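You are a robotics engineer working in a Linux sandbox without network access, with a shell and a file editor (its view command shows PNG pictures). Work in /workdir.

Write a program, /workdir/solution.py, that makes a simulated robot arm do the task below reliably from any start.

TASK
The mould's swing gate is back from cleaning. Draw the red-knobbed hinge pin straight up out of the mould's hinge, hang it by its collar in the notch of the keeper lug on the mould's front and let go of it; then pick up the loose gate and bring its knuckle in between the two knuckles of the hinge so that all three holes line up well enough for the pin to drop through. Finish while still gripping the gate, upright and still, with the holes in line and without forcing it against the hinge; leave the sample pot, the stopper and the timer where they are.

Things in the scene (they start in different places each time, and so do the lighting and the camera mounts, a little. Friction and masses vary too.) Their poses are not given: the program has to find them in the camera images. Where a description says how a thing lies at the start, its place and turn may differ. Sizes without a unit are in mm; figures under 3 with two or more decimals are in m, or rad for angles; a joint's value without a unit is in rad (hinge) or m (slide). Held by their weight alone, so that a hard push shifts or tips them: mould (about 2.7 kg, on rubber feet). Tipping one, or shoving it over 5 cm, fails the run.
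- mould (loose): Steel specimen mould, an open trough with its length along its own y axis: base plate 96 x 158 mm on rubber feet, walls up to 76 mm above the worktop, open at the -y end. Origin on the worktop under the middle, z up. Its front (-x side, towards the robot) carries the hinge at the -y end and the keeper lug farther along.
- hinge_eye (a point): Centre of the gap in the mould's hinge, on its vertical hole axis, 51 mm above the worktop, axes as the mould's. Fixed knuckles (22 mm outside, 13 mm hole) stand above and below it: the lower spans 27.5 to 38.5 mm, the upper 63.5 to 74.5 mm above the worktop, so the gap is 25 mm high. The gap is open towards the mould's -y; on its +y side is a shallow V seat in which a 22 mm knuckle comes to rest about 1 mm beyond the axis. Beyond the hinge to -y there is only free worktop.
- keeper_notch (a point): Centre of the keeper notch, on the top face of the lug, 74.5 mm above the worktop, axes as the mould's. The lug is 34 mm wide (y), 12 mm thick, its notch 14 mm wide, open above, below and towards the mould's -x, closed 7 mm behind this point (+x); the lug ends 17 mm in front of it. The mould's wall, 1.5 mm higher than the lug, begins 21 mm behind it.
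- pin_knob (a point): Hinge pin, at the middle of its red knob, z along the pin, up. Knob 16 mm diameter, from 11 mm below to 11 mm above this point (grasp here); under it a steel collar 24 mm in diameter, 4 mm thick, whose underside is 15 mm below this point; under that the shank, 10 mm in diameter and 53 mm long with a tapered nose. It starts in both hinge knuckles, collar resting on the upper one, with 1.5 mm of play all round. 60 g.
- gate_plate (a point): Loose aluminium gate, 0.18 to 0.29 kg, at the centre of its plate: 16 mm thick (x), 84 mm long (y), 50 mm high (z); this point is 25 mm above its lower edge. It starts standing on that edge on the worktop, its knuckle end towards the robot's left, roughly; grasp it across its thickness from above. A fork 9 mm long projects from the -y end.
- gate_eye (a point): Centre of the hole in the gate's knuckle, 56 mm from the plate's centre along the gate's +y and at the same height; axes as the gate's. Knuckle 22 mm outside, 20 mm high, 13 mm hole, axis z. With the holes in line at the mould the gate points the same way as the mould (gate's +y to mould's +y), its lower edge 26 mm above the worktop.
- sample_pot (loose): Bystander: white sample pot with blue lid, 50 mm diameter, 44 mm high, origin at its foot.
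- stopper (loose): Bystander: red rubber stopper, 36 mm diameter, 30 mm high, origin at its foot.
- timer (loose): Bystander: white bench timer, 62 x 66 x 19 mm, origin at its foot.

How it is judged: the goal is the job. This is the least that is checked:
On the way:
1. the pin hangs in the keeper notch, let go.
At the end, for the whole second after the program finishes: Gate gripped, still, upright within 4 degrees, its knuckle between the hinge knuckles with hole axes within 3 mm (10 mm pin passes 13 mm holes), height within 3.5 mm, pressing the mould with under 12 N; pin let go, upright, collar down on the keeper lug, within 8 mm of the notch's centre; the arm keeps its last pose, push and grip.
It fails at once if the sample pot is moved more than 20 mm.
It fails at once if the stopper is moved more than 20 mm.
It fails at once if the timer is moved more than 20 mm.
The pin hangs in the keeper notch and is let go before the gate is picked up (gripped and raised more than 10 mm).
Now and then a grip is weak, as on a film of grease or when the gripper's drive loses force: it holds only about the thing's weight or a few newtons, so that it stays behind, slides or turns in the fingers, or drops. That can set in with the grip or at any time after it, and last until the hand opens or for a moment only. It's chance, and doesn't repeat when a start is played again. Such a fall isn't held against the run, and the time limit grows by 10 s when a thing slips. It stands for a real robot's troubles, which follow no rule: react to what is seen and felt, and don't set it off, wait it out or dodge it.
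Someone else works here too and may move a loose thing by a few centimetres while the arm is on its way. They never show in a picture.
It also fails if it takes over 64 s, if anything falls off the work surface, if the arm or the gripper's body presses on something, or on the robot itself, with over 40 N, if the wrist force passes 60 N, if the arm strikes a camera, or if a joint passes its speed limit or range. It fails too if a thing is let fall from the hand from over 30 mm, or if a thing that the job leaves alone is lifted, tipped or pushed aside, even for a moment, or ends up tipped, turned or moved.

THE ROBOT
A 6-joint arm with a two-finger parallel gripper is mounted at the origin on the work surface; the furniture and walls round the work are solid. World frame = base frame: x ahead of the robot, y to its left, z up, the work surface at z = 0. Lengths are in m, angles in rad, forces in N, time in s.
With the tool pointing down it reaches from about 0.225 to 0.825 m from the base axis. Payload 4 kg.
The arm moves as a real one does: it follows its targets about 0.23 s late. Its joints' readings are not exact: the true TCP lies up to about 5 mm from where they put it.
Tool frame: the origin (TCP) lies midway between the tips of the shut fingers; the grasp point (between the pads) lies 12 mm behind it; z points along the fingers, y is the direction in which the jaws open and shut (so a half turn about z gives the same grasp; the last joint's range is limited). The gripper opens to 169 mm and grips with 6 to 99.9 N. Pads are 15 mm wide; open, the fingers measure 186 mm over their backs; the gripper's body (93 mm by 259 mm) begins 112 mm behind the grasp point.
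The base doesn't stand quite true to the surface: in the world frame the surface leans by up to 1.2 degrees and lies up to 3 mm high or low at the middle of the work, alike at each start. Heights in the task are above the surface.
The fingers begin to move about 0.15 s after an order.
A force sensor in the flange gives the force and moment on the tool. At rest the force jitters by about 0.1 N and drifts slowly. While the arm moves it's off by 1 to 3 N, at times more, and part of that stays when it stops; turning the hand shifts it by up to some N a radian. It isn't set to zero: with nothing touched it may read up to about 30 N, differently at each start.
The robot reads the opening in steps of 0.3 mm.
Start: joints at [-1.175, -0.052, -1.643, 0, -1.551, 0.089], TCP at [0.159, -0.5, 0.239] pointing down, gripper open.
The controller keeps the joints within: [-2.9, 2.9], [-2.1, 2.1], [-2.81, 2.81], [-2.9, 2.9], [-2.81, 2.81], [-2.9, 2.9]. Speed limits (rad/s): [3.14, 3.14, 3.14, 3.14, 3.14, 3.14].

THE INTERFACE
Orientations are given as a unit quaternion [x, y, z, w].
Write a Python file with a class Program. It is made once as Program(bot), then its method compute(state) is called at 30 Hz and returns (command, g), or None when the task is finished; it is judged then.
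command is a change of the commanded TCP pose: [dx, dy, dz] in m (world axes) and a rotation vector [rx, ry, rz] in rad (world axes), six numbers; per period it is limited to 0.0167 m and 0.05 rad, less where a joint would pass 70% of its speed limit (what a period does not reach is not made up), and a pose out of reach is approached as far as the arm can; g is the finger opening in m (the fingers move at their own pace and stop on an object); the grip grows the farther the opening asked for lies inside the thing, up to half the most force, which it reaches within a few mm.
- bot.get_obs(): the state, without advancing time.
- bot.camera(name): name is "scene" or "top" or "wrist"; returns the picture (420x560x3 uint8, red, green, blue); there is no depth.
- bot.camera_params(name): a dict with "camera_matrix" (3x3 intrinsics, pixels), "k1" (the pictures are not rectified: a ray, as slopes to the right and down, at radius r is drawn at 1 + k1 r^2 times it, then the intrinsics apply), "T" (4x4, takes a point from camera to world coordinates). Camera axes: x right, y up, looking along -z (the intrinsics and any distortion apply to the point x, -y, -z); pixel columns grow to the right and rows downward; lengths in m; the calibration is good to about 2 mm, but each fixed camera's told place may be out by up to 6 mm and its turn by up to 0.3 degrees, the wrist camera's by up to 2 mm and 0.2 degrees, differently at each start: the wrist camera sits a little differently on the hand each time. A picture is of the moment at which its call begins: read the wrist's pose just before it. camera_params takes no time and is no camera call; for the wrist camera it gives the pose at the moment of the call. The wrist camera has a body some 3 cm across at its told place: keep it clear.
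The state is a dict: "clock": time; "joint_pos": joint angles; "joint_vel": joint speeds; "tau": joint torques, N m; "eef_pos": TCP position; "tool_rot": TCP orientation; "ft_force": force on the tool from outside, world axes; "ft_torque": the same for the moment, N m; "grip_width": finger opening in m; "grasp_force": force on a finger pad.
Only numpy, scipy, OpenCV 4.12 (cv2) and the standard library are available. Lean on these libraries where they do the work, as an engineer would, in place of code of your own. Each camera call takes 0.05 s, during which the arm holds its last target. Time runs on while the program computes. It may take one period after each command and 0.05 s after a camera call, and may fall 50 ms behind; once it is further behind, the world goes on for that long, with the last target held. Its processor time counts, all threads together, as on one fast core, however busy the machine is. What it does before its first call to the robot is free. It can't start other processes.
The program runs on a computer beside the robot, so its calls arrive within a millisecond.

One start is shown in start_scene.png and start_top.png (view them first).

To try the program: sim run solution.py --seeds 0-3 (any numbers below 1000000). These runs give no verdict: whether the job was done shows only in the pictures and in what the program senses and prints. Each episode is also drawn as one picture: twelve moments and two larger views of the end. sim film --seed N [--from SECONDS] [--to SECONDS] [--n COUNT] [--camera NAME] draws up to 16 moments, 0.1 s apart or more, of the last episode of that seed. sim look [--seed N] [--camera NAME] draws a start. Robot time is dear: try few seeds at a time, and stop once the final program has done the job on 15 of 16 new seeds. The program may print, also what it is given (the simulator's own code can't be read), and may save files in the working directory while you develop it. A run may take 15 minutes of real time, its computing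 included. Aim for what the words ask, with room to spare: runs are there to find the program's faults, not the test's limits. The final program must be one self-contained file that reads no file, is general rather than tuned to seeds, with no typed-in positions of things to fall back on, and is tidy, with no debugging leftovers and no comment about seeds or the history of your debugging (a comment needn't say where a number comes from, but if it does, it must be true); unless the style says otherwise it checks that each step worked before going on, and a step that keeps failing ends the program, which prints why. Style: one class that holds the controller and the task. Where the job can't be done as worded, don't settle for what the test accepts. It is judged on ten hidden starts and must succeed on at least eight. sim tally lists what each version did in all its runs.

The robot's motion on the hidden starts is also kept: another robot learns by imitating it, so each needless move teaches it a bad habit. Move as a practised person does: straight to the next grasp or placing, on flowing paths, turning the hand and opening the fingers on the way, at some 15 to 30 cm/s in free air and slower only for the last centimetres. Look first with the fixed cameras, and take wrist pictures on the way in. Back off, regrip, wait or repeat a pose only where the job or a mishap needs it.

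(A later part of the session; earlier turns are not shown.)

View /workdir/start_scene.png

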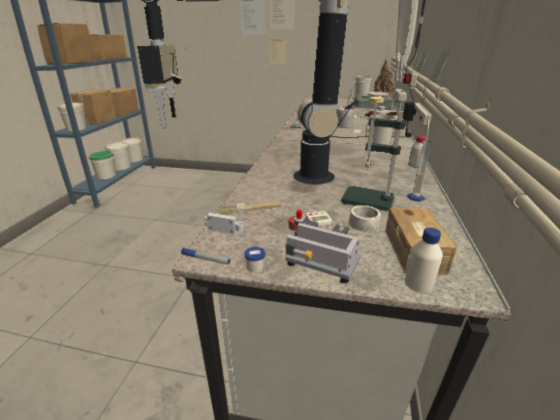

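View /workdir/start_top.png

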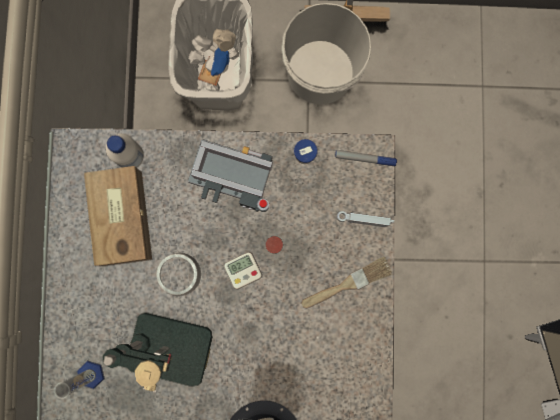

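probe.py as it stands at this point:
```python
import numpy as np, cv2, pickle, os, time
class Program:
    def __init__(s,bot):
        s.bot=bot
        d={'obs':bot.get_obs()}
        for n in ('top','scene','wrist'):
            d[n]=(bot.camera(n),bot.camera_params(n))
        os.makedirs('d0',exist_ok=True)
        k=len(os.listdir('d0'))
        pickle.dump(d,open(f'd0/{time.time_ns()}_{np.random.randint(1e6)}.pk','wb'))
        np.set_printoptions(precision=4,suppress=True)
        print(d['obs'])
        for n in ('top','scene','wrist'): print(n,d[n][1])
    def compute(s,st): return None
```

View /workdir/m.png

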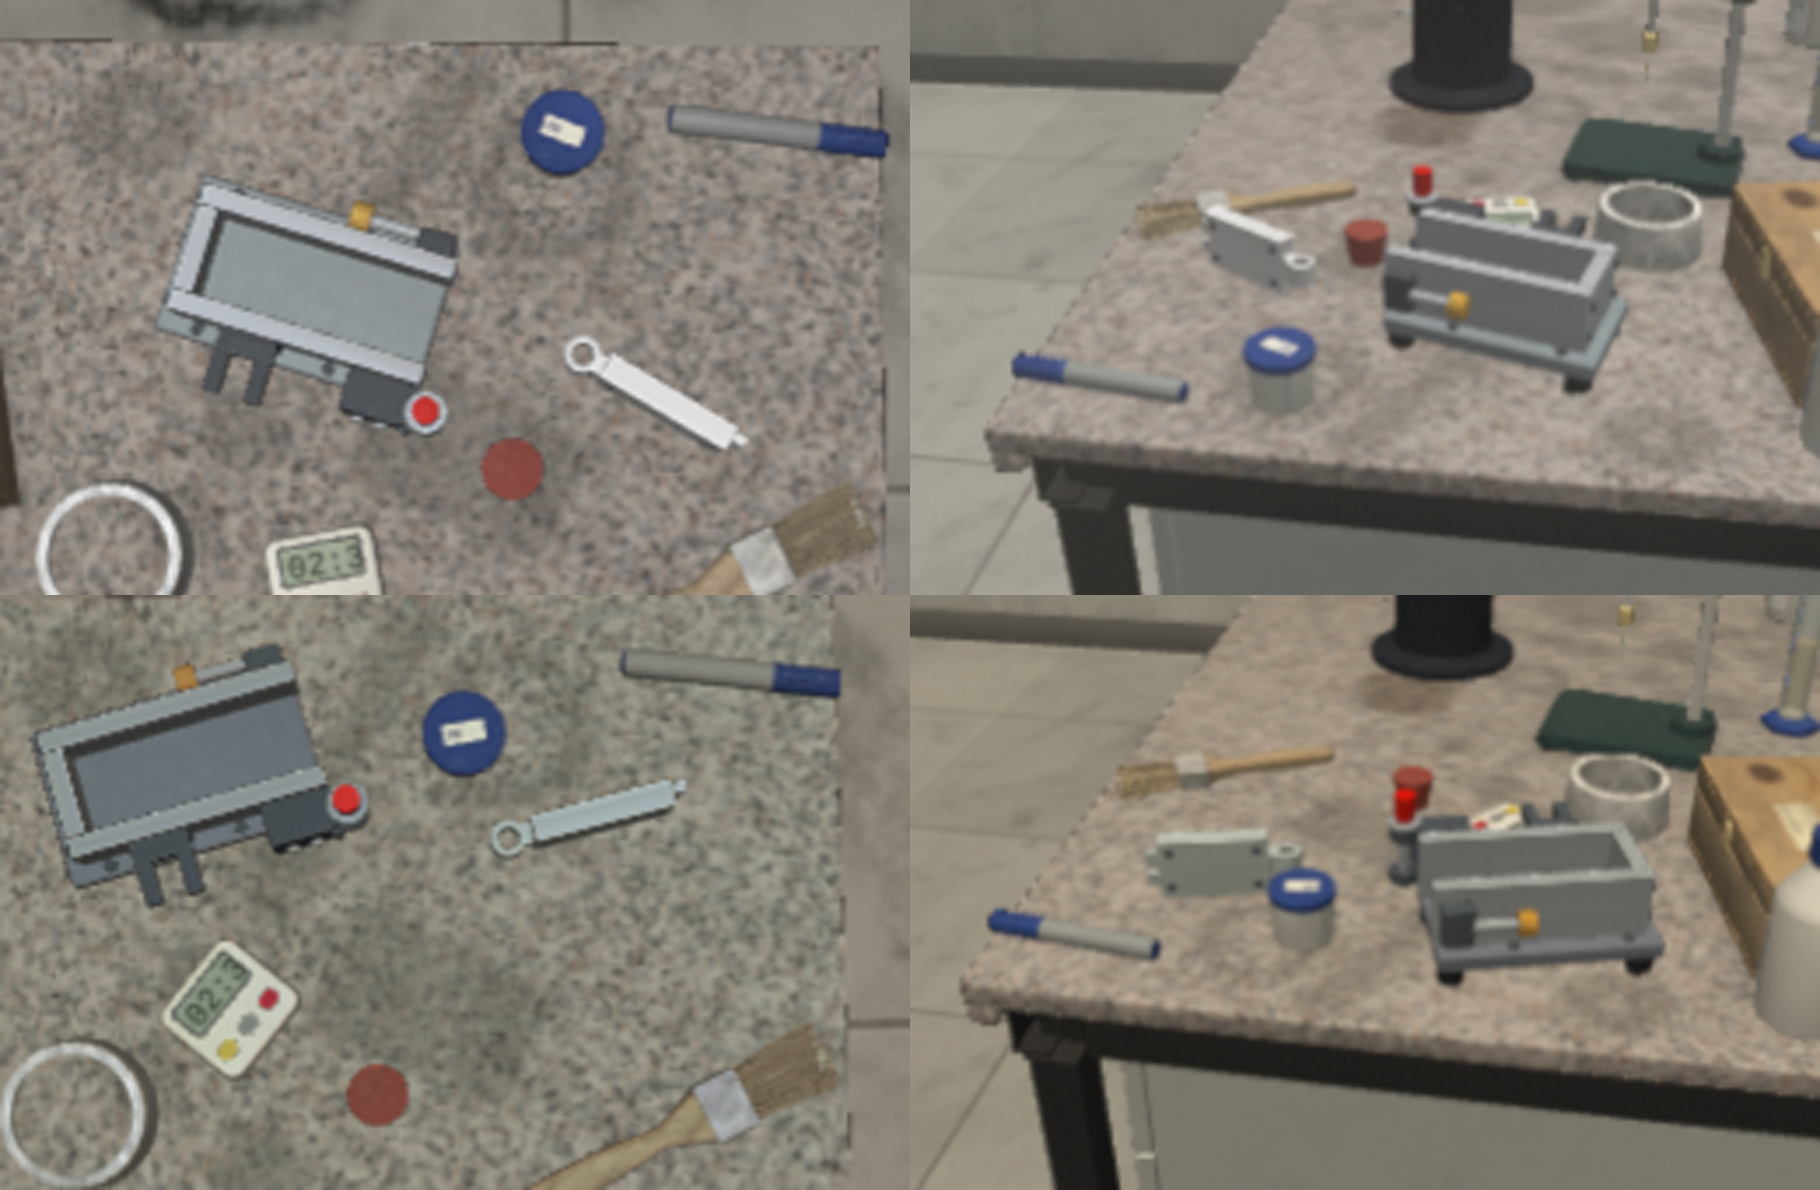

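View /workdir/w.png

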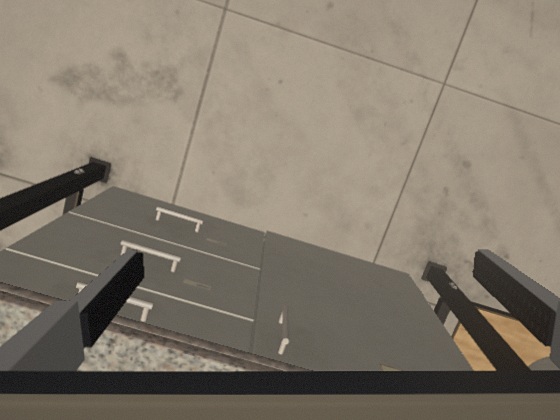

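```bash
cd /workdir; cat > geo.py <<'E'
import numpy as np, cv2
def proj(P,c):
    T=c['T'];K=c['camera_matrix']
    q=(np.asarray(P,float)-T[:3,3])@T[:3,:3]
    u=np.stack([q[...,0],-q[...,1]],-1)/-q[...,2:3]
    u=u*(1+c['k1']*(u*u).sum(-1,keepdims=True))
    return u*[K[0,0],K[1,1]]+K[:2,2]
def back(px,c,z):
    T=c['T'];K=c['camera_matrix']
    d=(np.asarray(px,float)-K[:2,2])/[K[0,0],K[1,1]];u=d
    for _ in range(6): u=d/(1+c['k1']*(u*u).sum(-1,keepdims=True))
    r=np.stack([u[...,0],-u[...,1],-np.ones(u.shape[:-1])],-1)@T[:3,:3].T
    return T[:3,3]+r*((z-T[2,3])/r[...,2:3])
E
python3 -c "
from geo import *
import pickle,glob
fs=sorted(glob.glob('d0/*'))
for f,pts in zip(fs,[[(425,411,.1),(168,305,.076),(420,380,.076),(582,354,.035),(735,436,.05)],[(346,799-595,.1),(70,855-595,.076),(325,782-595,.076),(508,838-595,.035),(678,792-595,.05)]]):
    d=pickle.load(open(f,'rb'))
    for x,y,z in pts: print(back([(x+.5)/3.5-.5+150,(y+.5)/3.5-.5+130],d['top'][1],z).round(4))
"
```

```text
[0.4243 0.0043 0.1   ]
[0.485  0.1493 0.076 ]
[0.4432 0.0073 0.076 ]
[ 0.4616 -0.0863  0.035 ]
[ 0.4135 -0.1728  0.05  ]
[0.5074 0.0298 0.1   ]
[0.4817 0.186  0.076 ]
[0.5202 0.0422 0.076 ]
[ 0.4911 -0.0614  0.035 ]
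[ 0.5143 -0.1591  0.05  ]
```

```bash
cd /workdir; cat > probe2.py <<'E'
import numpy as np, cv2, pickle, os, time
from scipy.spatial.transform import Rotation as Ro
def Rd(yaw): return Ro.from_euler('z',yaw)*Ro.from_euler('x',np.pi)
class Program:
    def __init__(s,bot):
        s.bot=bot; o=bot.get_obs(); s.p=o['eef_pos'].copy(); s.yaw=Ro.from_quat(o['tool_rot']).as_euler('xyz')[2]
        s.g=.169; s.shots=[]; s.log=[]; s.gen=s.run()
    def shot(s,n='wrist'):
        o=s.bot.get_obs(); c=s.bot.camera_params(n); s.shots.append((n,s.bot.camera(n),c,o))
    def move(s,p,yaw,T,every=0):
        p0=s.p.copy();y0=s.yaw;n=int(T*30);p=np.array(p)
        for i in range(1,n+1):
            t=i/n;u=t*t*(3-2*t)
            q=p0+(p-p0)*u;y=y0+(yaw-y0)*u
            d=np.r_[q-s.p,0,0,y-s.yaw];s.p=q;s.yaw=y
            yield d
            if every and i%every==0: s.shot()
    def wait(s,T):
        for i in range(int(T*30)): yield np.zeros(6)
    def run(s):
        s.shot('top');s.shot('scene')
        my=np.radians(-16.4);gy=np.radians(-29);h=np.pi/2
        s.g=.04
        yield from s.move([.424,.004,.2],my+h,3.3,15)
        for p,y,g in [([.424,.004,.2],my+h,.04),([.424,.004,.115],my+h,.04),([.45,.07,.115],my+h,.0),([.41,-.05,.115],my+h,.016),([.48,.07,.115],my,.06),([.47,.1,.115],my-h,.06),([.40,.0,.115],my-h,.06),([.433,-.137,.115],gy-h,.06),([.433,-.137,.08],gy,.06),([.433,-.137,.15],gy+h,.06),([.433,-.137,.07],gy+h,.04)]:
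            s.g=g
            T=max(.6,abs(y-s.yaw)*1.1,np.linalg.norm(s.p-p)*6)
            yield from s.move(p,y,T)
            yield from s.wait(.6)
            s.shot()
        s.shot('top');s.shot('scene')
        pickle.dump((s.shots,s.log),open('p2.pk','wb'))
    def compute(s,st):
        s.log.append((st,s.p.copy(),s.yaw))
        d=next(s.gen,None)
        return None if d is None else (d,s.g)
E
time sim run probe2.py --seeds 0
python3 -c "
import cv2,numpy as np,pickle
sh,log=pickle.load(open('p2.pk','rb'))
im=[s[1][:,:,::-1] for s in sh[5:20]]
print(len(sh))
cv2.imwrite('m.png',np.vstack([np.hstack(im[i:i+3]) for i in range(0,15,3)]))"
```

View /workdir/m.png

```text
seed 0: ran (23.72 s)
  peaks (forces smoothed over 0.04 s; joint_speed as a share of its limit): {'wrist_N': 2.58, 'joint_speed': 0.5}
seed 0 drawn, picture: /workdir/pics/film_3_0.png
1 run
21

real	0m40.682s
user	0m0.040s
sys	0m0.020s
```

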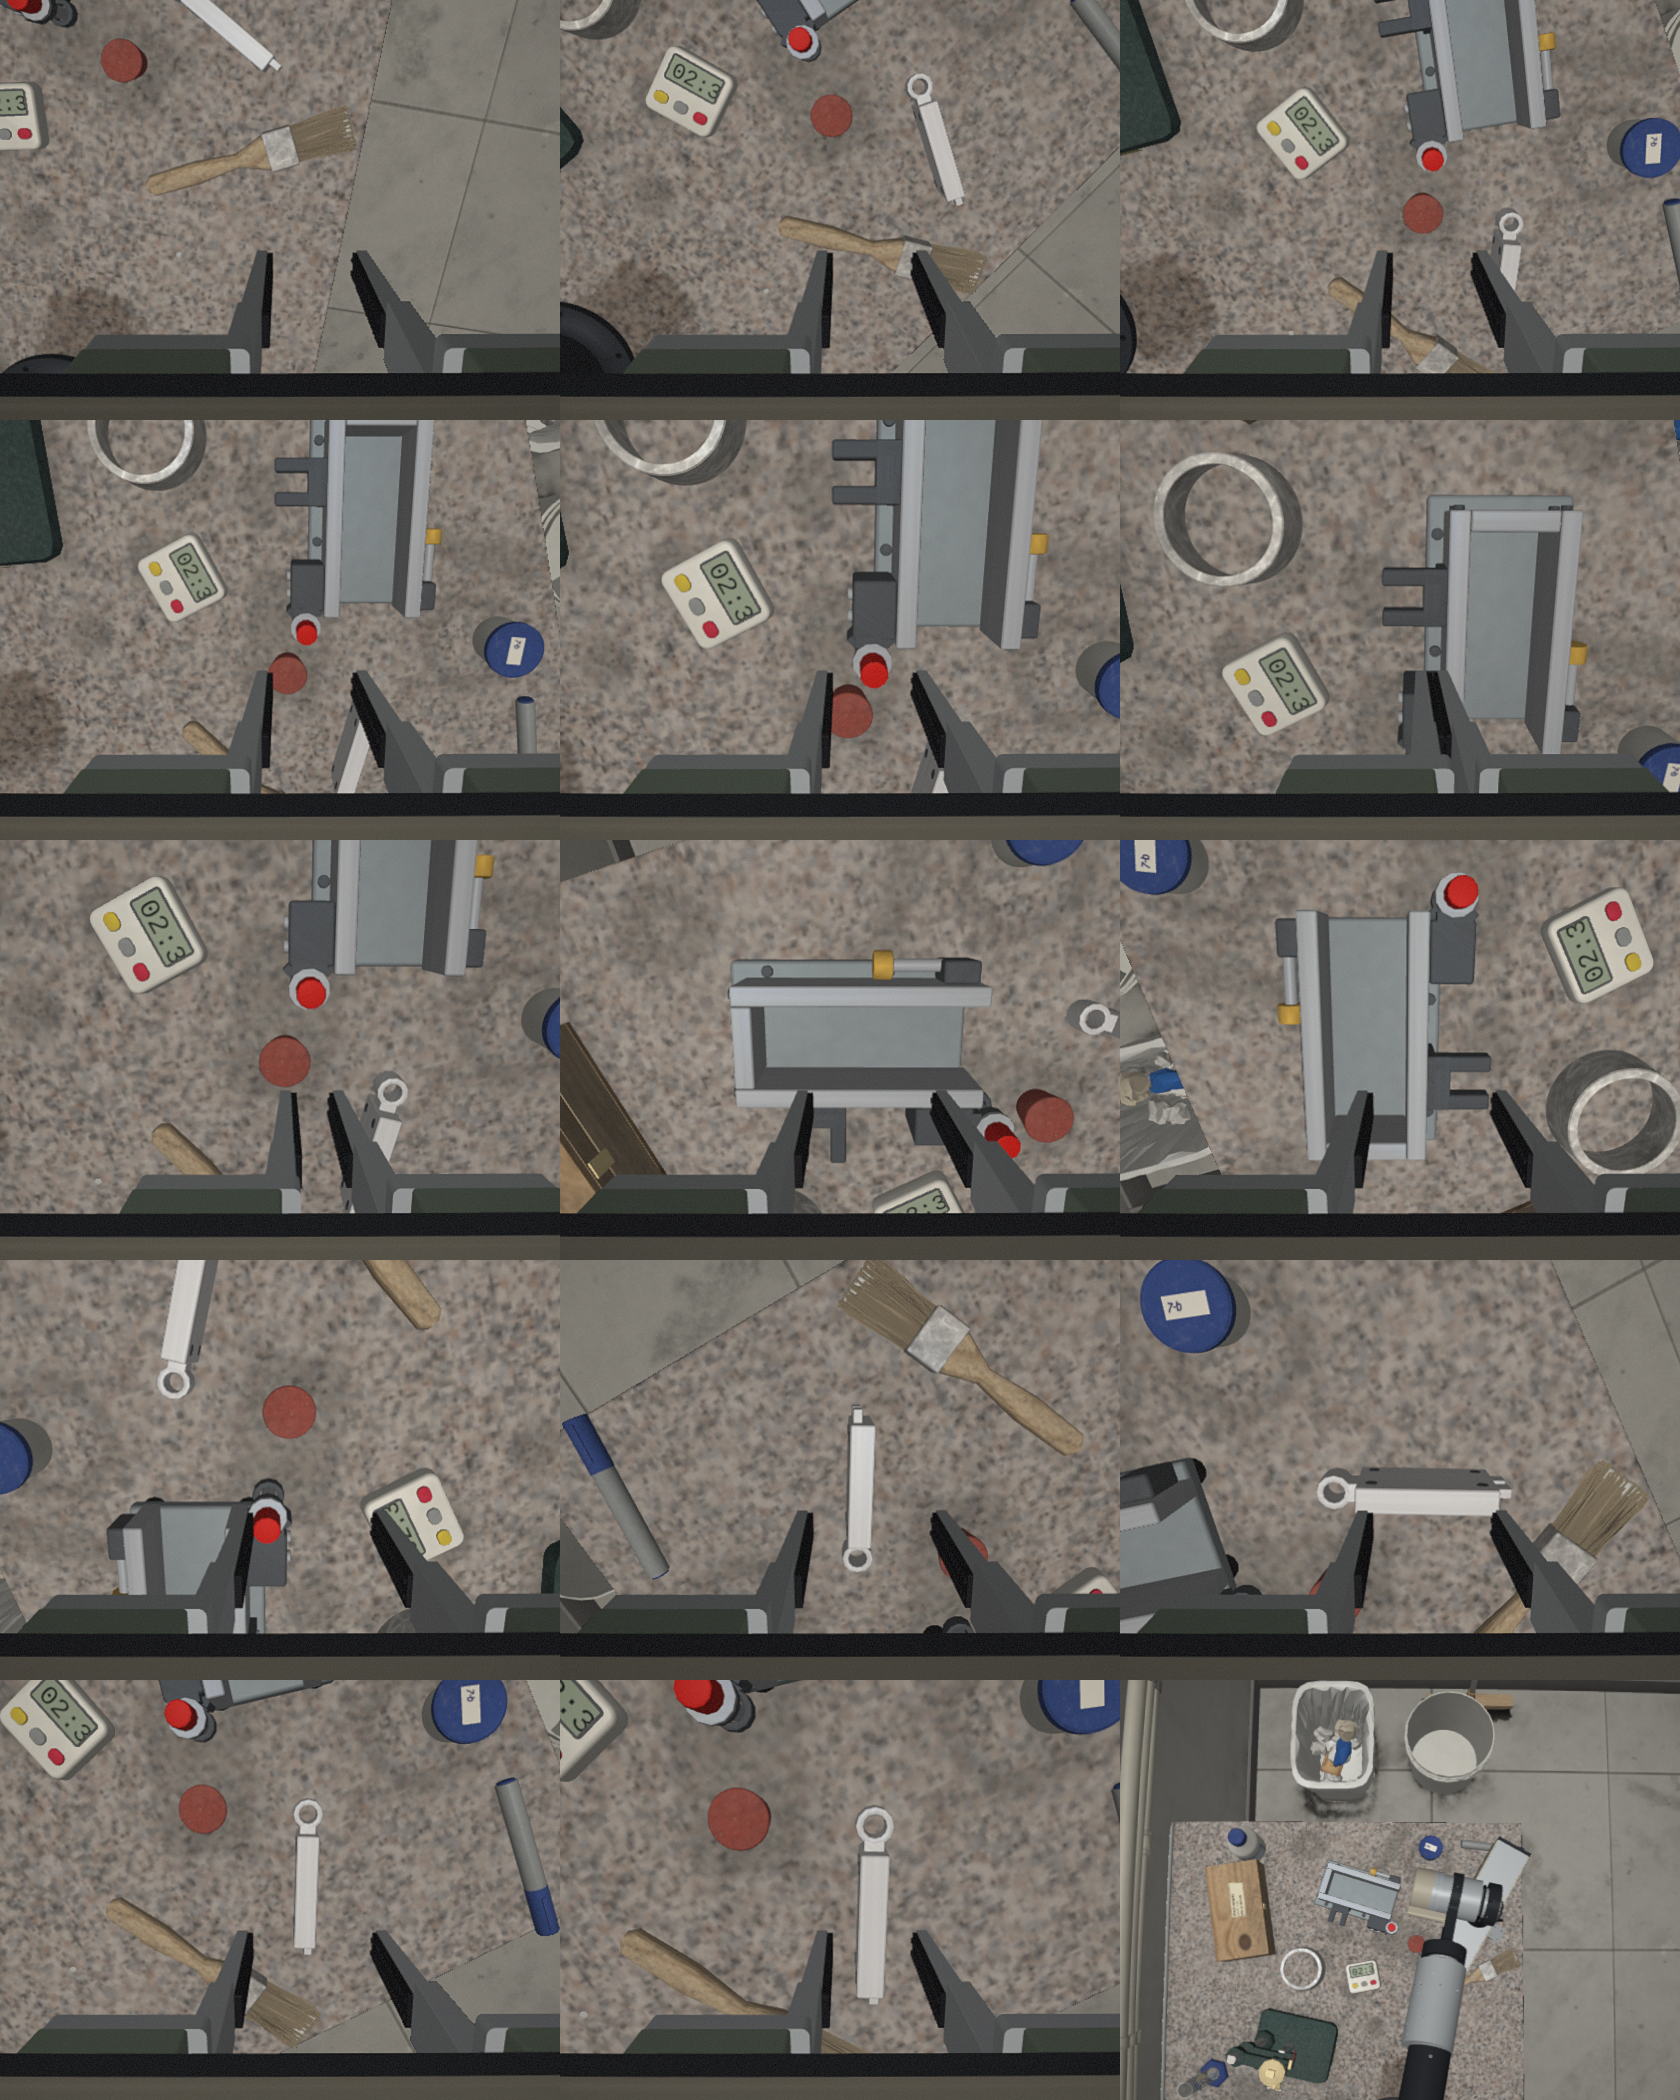

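```bash
cd /workdir; cat > rect.py <<'E'
from geo import *
import pickle
def rect(im,c,o,yaw,z,xr,yr,s=7):
    xs=np.arange(xr[0]*s,xr[1]*s)/s;ys=np.arange(yr[1]*s,yr[0]*s,-1)/s
    X,Y=np.meshgrid(xs/1e3,ys/1e3);C,S=np.cos(yaw),np.sin(yaw)
    P=np.stack([o[0]+C*X-S*Y,o[1]+S*X+C*Y,X*0+z],-1)
    m=proj(P,c).astype('f4')
    r=cv2.remap(im,m,None,cv2.INTER_CUBIC)[:,:,::-1].copy()
    r=(255*(r/255.)**.75).astype('u1')
    for x in range(xr[0]//10*10+10,xr[1],10):
        for y in range(yr[0]//10*10+10,yr[1],10):
            cv2.circle(r,((x-xr[0])*s,(yr[1]-y)*s),1,(0,255,0),-1)
        cv2.putText(r,str(x),((x-xr[0])*s-8,12),0,.4,(0,255,255))
    for y in range(yr[0]//10*10+10,yr[1],10): cv2.putText(r,str(y),(0,(yr[1]-y)*s+4),0,.4,(0,255,255))
    return r
if __name__=='__main__':
    sh,log=pickle.load(open('p2.pk','rb'))
    cv2.imwrite('m.png',np.hstack([rect(sh[i][1],sh[i][2],[.424,.004],np.radians(-16.4),.0755,(-25,105),(-25,165),5) for i in (9,10,13)]))
    a=cv2.resize(sh[9][1][:280,240:500,::-1],None,fx=3.6,fy=3.6,interpolation=cv2.INTER_CUBIC)
    b=cv2.resize(sh[18][1][100:380,180:440,::-1],None,fx=3.6,fy=3.6,interpolation=cv2.INTER_CUBIC)
    cv2.imwrite('w.png',np.hstack([a,b]))
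    np.set_printoptions(precision=4,suppress=True,linewidth=200)
    for st,p,y in log[:135:4]+log[135::20]: print(round(st['clock'],2),p,st['eef_pos']-p,st['ft_force'].round(1),round(st['grip_width'],4))
E
python3 rect.py
```

View /workdir/m.png

View /workdir/w.png

View /workdir/pics/film_3_0.png

```text
0.0 [ 0.1608 -0.5003  0.2383] [0. 0. 0.] [  4.    7.3 -12.3] 0.1691
0.23 [ 0.1621 -0.4979  0.2382] [-0.0012 -0.0024  0.0002] [  3.8   7.2 -12.7] 0.1691
0.37 [ 0.1657 -0.491   0.2376] [-0.0049 -0.0092  0.0022] [  3.6   6.7 -12. ] 0.1497
0.5 [ 0.1715 -0.4799  0.2368] [-0.0097 -0.016   0.0028] [  3.7   6.7 -12.3] 0.1167
0.68 [ 0.1792 -0.465   0.2357] [-0.0106 -0.017   0.0021] [  2.1   7.9 -12.5] 0.0705
0.82 [ 0.1887 -0.4469  0.2343] [-0.0138 -0.024   0.0024] [  2.4   6.8 -12. ] 0.0434
0.95 [ 0.1997 -0.4258  0.2327] [-0.0179 -0.0308  0.0028] [  2.1   6.1 -12.5] 0.0403
1.08 [ 0.2121 -0.4021  0.2309] [-0.0203 -0.0359  0.0034] [  1.9   7.5 -12.3] 0.04
1.27 [ 0.2255 -0.3763  0.2289] [-0.0177 -0.0317  0.0033] [  1.3   7.8 -12.5] 0.04
1.4 [ 0.2399 -0.3488  0.2268] [-0.0224 -0.04    0.0039] [ -1.4   6.5 -12.9] 0.04
1.53 [ 0.255  -0.3199  0.2246] [-0.0246 -0.0448  0.0042] [ -0.5   6.9 -12.7] 0.04
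1.67 [ 0.2706 -0.29    0.2223] [-0.0258 -0.0476  0.0045] [  0.3   6.2 -12.4] 0.04
1.85 [ 0.2864 -0.2596  0.22  ] [-0.0214 -0.0404  0.004 ] [  0.7   6.2 -12.8] 0.04
1.98 [ 0.3024 -0.2291  0.2177] [-0.0252 -0.0468  0.0044] [ -1.    4.4 -12.6] 0.04
2.12 [ 0.3182 -0.1988  0.2154] [-0.0262 -0.0491  0.0045] [ -2.1   4.5 -11.8] 0.04
2.25 [ 0.3336 -0.1691  0.2132] [-0.0261 -0.0493  0.0045] [ -1.5   4.2 -11.8] 0.04
2.43 [ 0.3486 -0.1405  0.211 ] [-0.0227 -0.0405  0.0039] [ -1.9   3.2 -12.8] 0.04
2.57 [ 0.3627 -0.1134  0.2089] [-0.0246 -0.0435  0.0044] [ -1.7   2.3 -11.8] 0.04
2.7 [ 0.3759 -0.0881  0.207 ] [-0.0245 -0.0427  0.0041] [ -1.7   2.9 -13.2] 0.04
2.88 [ 0.388  -0.065   0.2052] [-0.0196 -0.0298  0.0014] [  0.2   5.4 -12.7] 0.04
3.02 [ 0.3986 -0.0446  0.2037] [-0.0206 -0.0307  0.0014] [ -2.   -0.6 -11.7] 0.04
3.15 [ 0.4077 -0.0272  0.2024] [-0.0199 -0.0291  0.0013] [ -0.9   0.7 -13.2] 0.04
3.28 [ 0.415  -0.0133  0.2013] [-0.0179 -0.025   0.001 ] [ -0.9   0.3 -12.6] 0.04
3.47 [ 0.4202 -0.0032  0.2005] [-0.0122 -0.0151  0.0006] [ -1.2   0.9 -12.4] 0.04
3.6 [0.4233 0.0026 0.2001] [-0.0093 -0.0116  0.0007] [ -1.   -0.3 -13.3] 0.04
3.73 [0.424 0.004 0.2  ] [-0.0058 -0.0061  0.0005] [ -0.2   0.  -13. ] 0.04
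3.87 [0.424 0.004 0.2  ] [-0.0036 -0.0025  0.0002] [ -0.5  -0.6 -12.7] 0.04
4.0 [0.424 0.004 0.2  ] [-0.0028 -0.0011  0.0001] [ -1.2  -0.  -12.5] 0.04
4.13 [0.424 0.004 0.2  ] [-0.0024 -0.0006  0.0002] [ -0.3  -0.8 -12. ] 0.04
4.27 [0.424 0.004 0.2  ] [-0.0023 -0.0005  0.0002] [ -0.4  -0.2 -12.4] 0.04
4.4 [0.424 0.004 0.2  ] [-0.0023 -0.0007  0.0002] [ -0.8  -0.2 -12.3] 0.04
4.53 [0.424 0.004 0.2  ] [-0.0022 -0.001   0.0002] [ -0.6  -0.2 -12.8] 0.04
4.67 [0.424 0.004 0.2  ] [-0.0022 -0.0011  0.0002] [ -0.7  -0.7 -12.8] 0.04
4.8 [0.424 0.004 0.2  ] [-0.0022 -0.0007  0.0002] [ -0.4  -0.3 -12.7] 0.04
4.9 [0.424 0.004 0.2  ] [-0.0022 -0.0005  0.0002] [ -0.4  -0.3 -12.7] 0.04
5.62 [0.424 0.004 0.115] [-0.0016  0.      0.0173] [ -0.9  -0.1 -13. ] 0.04
6.33 [0.4273 0.0123 0.115 ] [-0.0054 -0.0081  0.0002] [ -0.1  -0.8 -12.3] 0.04
7.0 [0.45  0.07  0.115] [-0.004  -0.0035 -0.    ] [ -0.5   0.4 -12.7] 0.0003
7.72 [0.438  0.0339 0.115 ] [0.0094 0.0307 0.0012] [  0.8   0.5 -12.4] 0.0136
8.38 [ 0.41  -0.05   0.115] [0.0004 0.0052 0.0008] [ -1.   -0.7 -12.2] 0.016
9.1 [ 0.4146 -0.0421  0.115 ] [-0.0065 -0.0072  0.0001] [ -0.6  -0.5 -12.2] 0.0354
9.77 [0.4501 0.0188 0.115 ] [-0.0181 -0.0238 -0.0012] [ -2.6   2.2 -12. ] 0.0601
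10.43 [0.4793 0.0688 0.115 ] [-0.0114 -0.0126 -0.0011] [ -0.4   5.5 -12.8] 0.0601
11.1 [0.48  0.07  0.115] [-0.0027 -0.0009 -0.    ] [ -0.6   5.7 -12.8] 0.0601
11.82 [0.4769 0.0794 0.115 ] [ 0.     -0.0045  0.0001] [  0.4   6.3 -12.7] 0.0601
12.48 [0.4714 0.0958 0.115 ] [ 0.0017 -0.0044  0.0012] [  4.9   7.7 -11.9] 0.0601
13.15 [0.47  0.1   0.115] [-0.0004  0.0002  0.0008] [  6.8   6.  -12.5] 0.0601
13.87 [0.4375 0.0536 0.115 ] [0.0209 0.035  0.0002] [  6.2   7.7 -12.2] 0.0601
14.53 [0.4   0.    0.115] [-0.0007  0.0019  0.0004] [  6.5   6.1 -12. ] 0.0601
15.25 [ 0.4135 -0.0562  0.115 ] [-0.0138  0.0393 -0.001 ] [  6.    7.7 -12.5] 0.0601
15.92 [ 0.433 -0.137  0.115] [-0.0051  0.0055 -0.0005] [  7.2   5.4 -12.9] 0.0601
16.63 [ 0.433  -0.137   0.1127] [-0.002  -0.0001  0.0023] [  6.4   5.9 -12.6] 0.0601
17.3 [ 0.433  -0.137   0.0949] [ 0.0002 -0.0007  0.0091] [  3.9   7.4 -12.2] 0.0601
17.97 [ 0.433  -0.137   0.0803] [ 0.0002 -0.0007  0.0058] [  1.1   7.4 -11.7] 0.0601
18.63 [ 0.433 -0.137  0.08 ] [-0.0019 -0.0002  0.0005] [  0.8   6.6 -12.6] 0.0601
19.35 [ 0.433  -0.137   0.1019] [-0.0042  0.0002 -0.014 ] [ -0.7   5.6 -13.9] 0.0601
20.02 [ 0.433  -0.137   0.1402] [-0.0038  0.0001 -0.0148] [ -1.9   2.8 -13.5] 0.0601
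20.68 [ 0.433 -0.137  0.15 ] [-0.0033  0.     -0.0028] [ -0.6   0.2 -12.8] 0.0601
21.4 [ 0.433  -0.137   0.1034] [-0.0005 -0.0006  0.0361] [ -0.4   1.3 -11.3] 0.041
22.07 [ 0.433 -0.137  0.07 ] [-0.002  -0.0003  0.0016] [ -0.6   0.5 -11.7] 0.04
```

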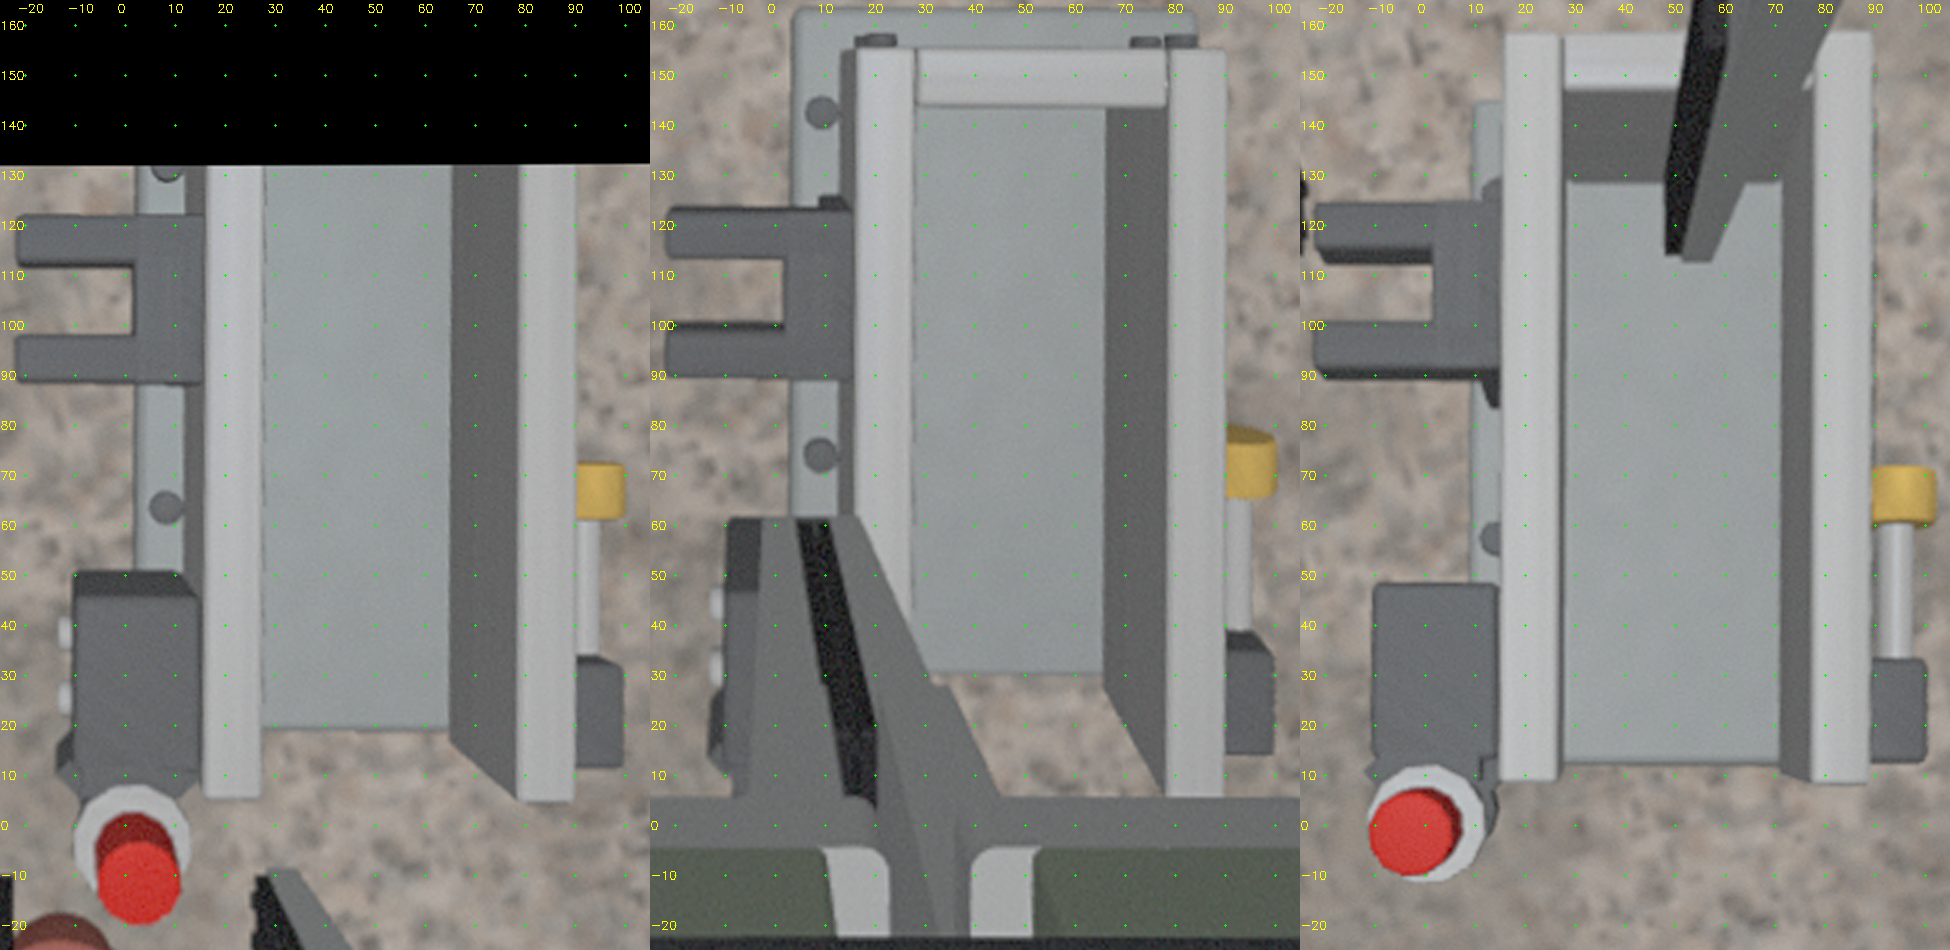

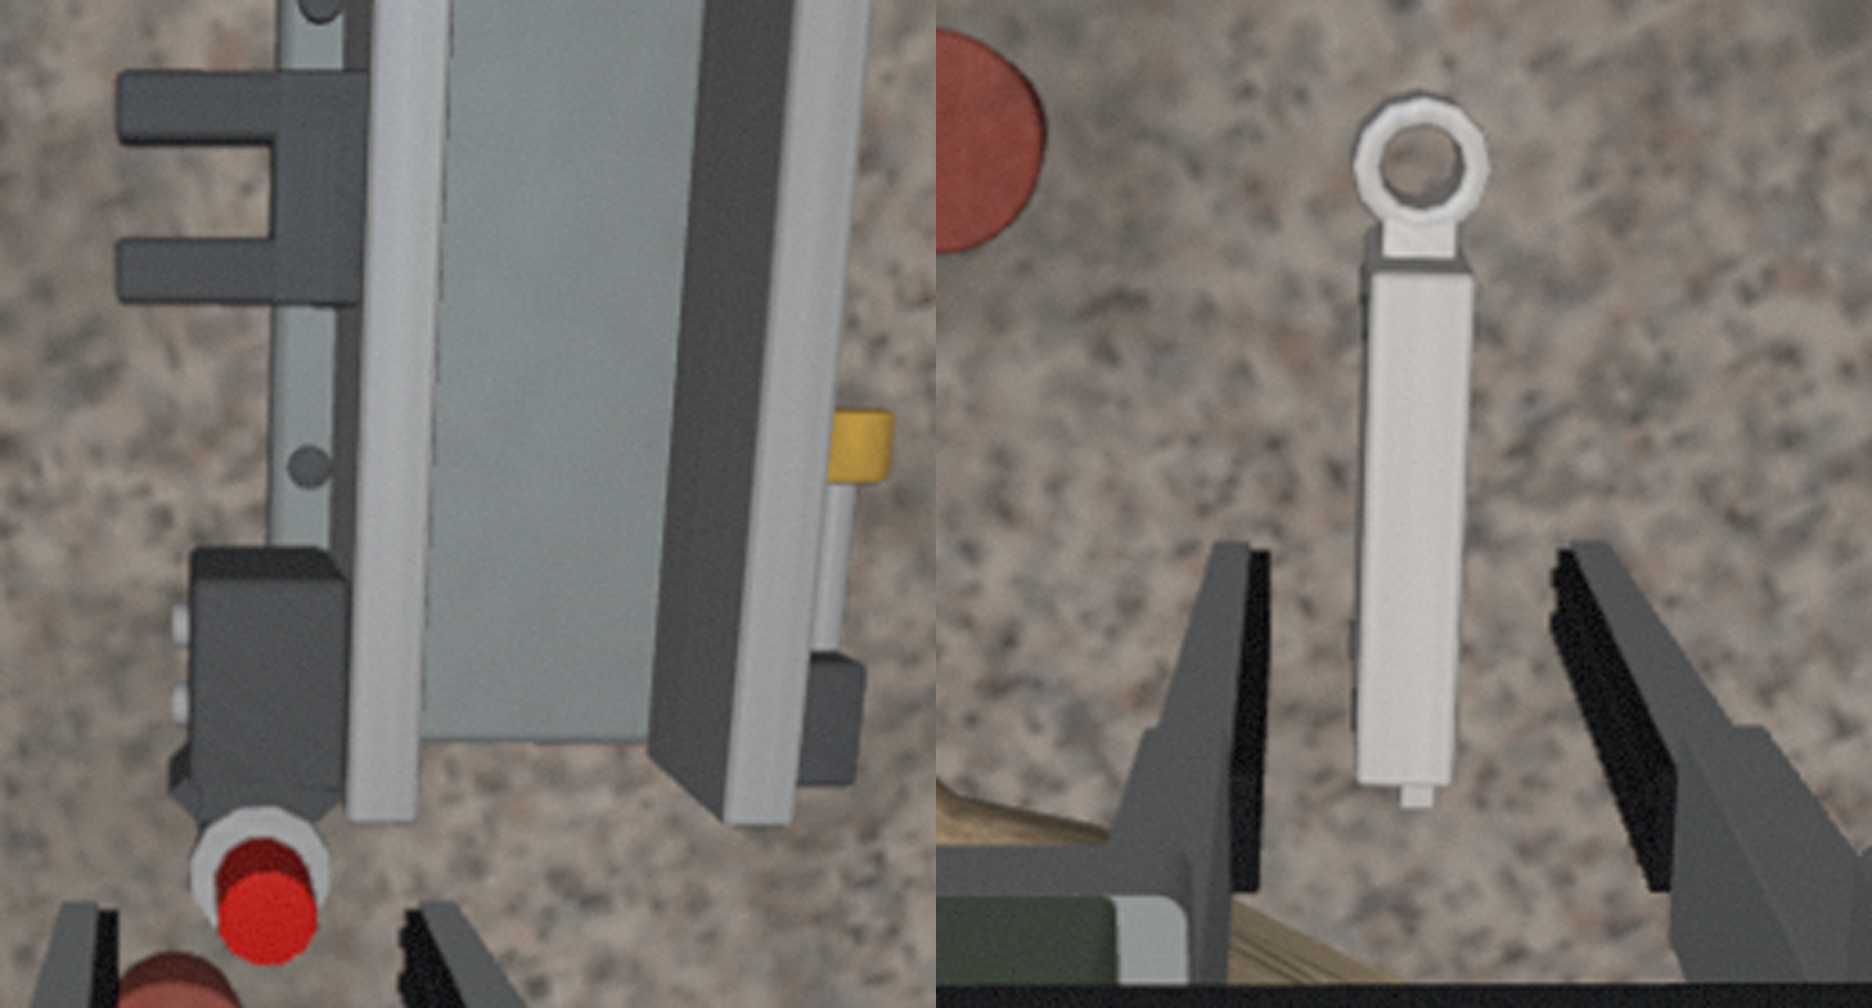

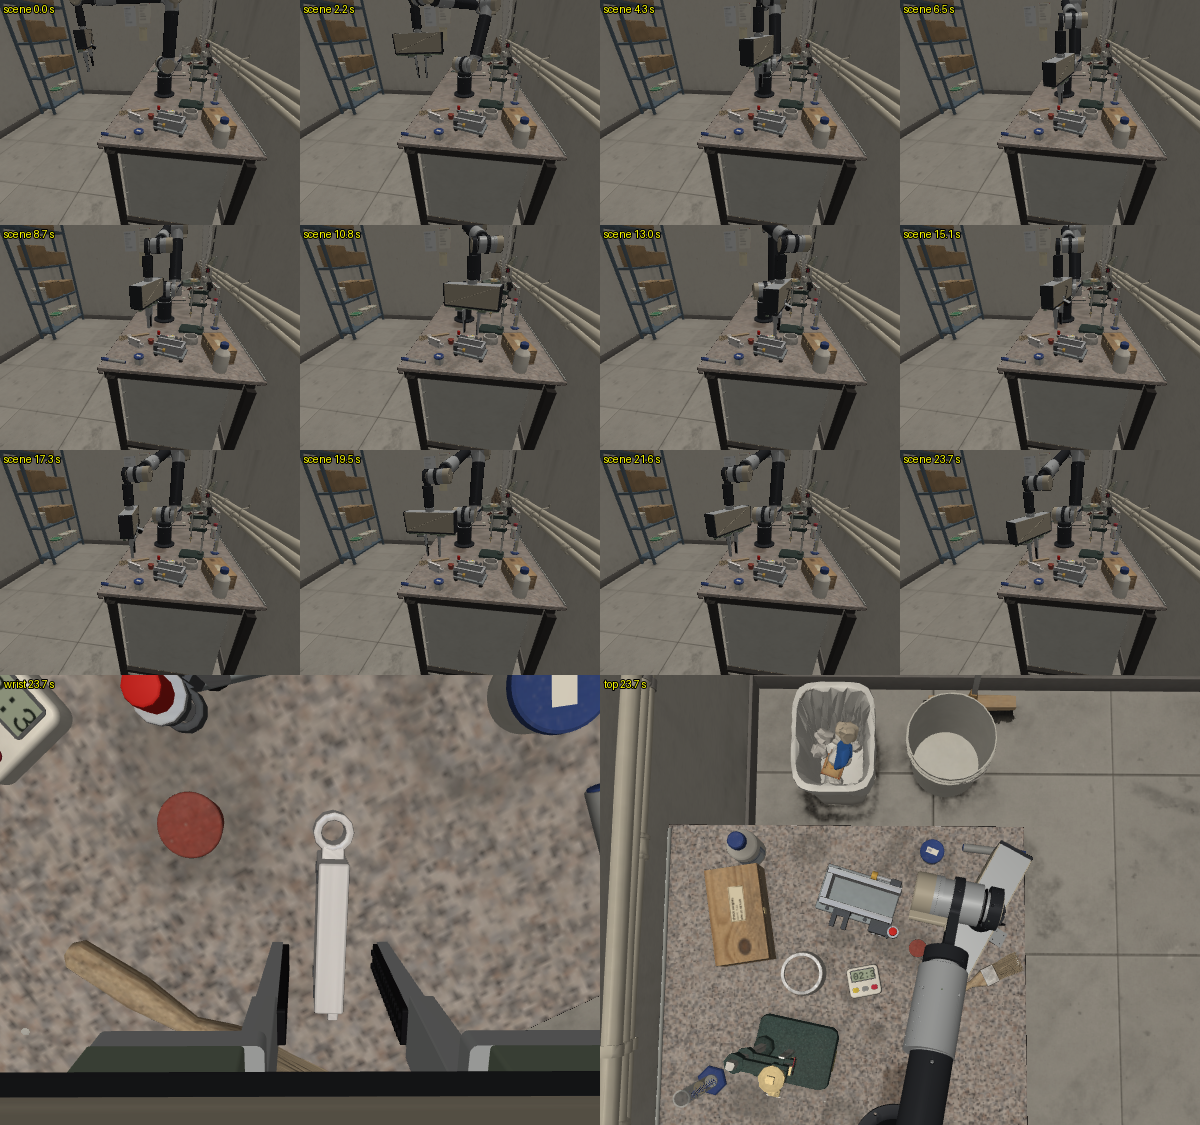

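```bash
cd /workdir; sed -i '/print/d' probe.py; rm d0/*; for s in $(seq 0 19); do sim run probe.py --seeds $s >/dev/null; done; python3 -c "
import cv2,numpy as np,pickle,glob
from geo import *
fs=sorted(glob.glob('d0/*'))
r=[]
for f in fs:
    d=pickle.load(open(f,'rb'))
    Y,X=np.meshgrid(np.arange(.25,-.30,-.0012),np.arange(.68,.26,-.0012))
    m=proj(np.stack([X,Y,X*0+.05],-1),d['top'][1]).astype('f4')
    r.append(cv2.remap(d['top'][0],m,None,cv2.INTER_CUBIC)[:,:,::-1])
cv2.imwrite('m.png',np.vstack([np.hstack(r[i:i+4]) for i in range(0,20,4)]))"
```

View /workdir/m.png

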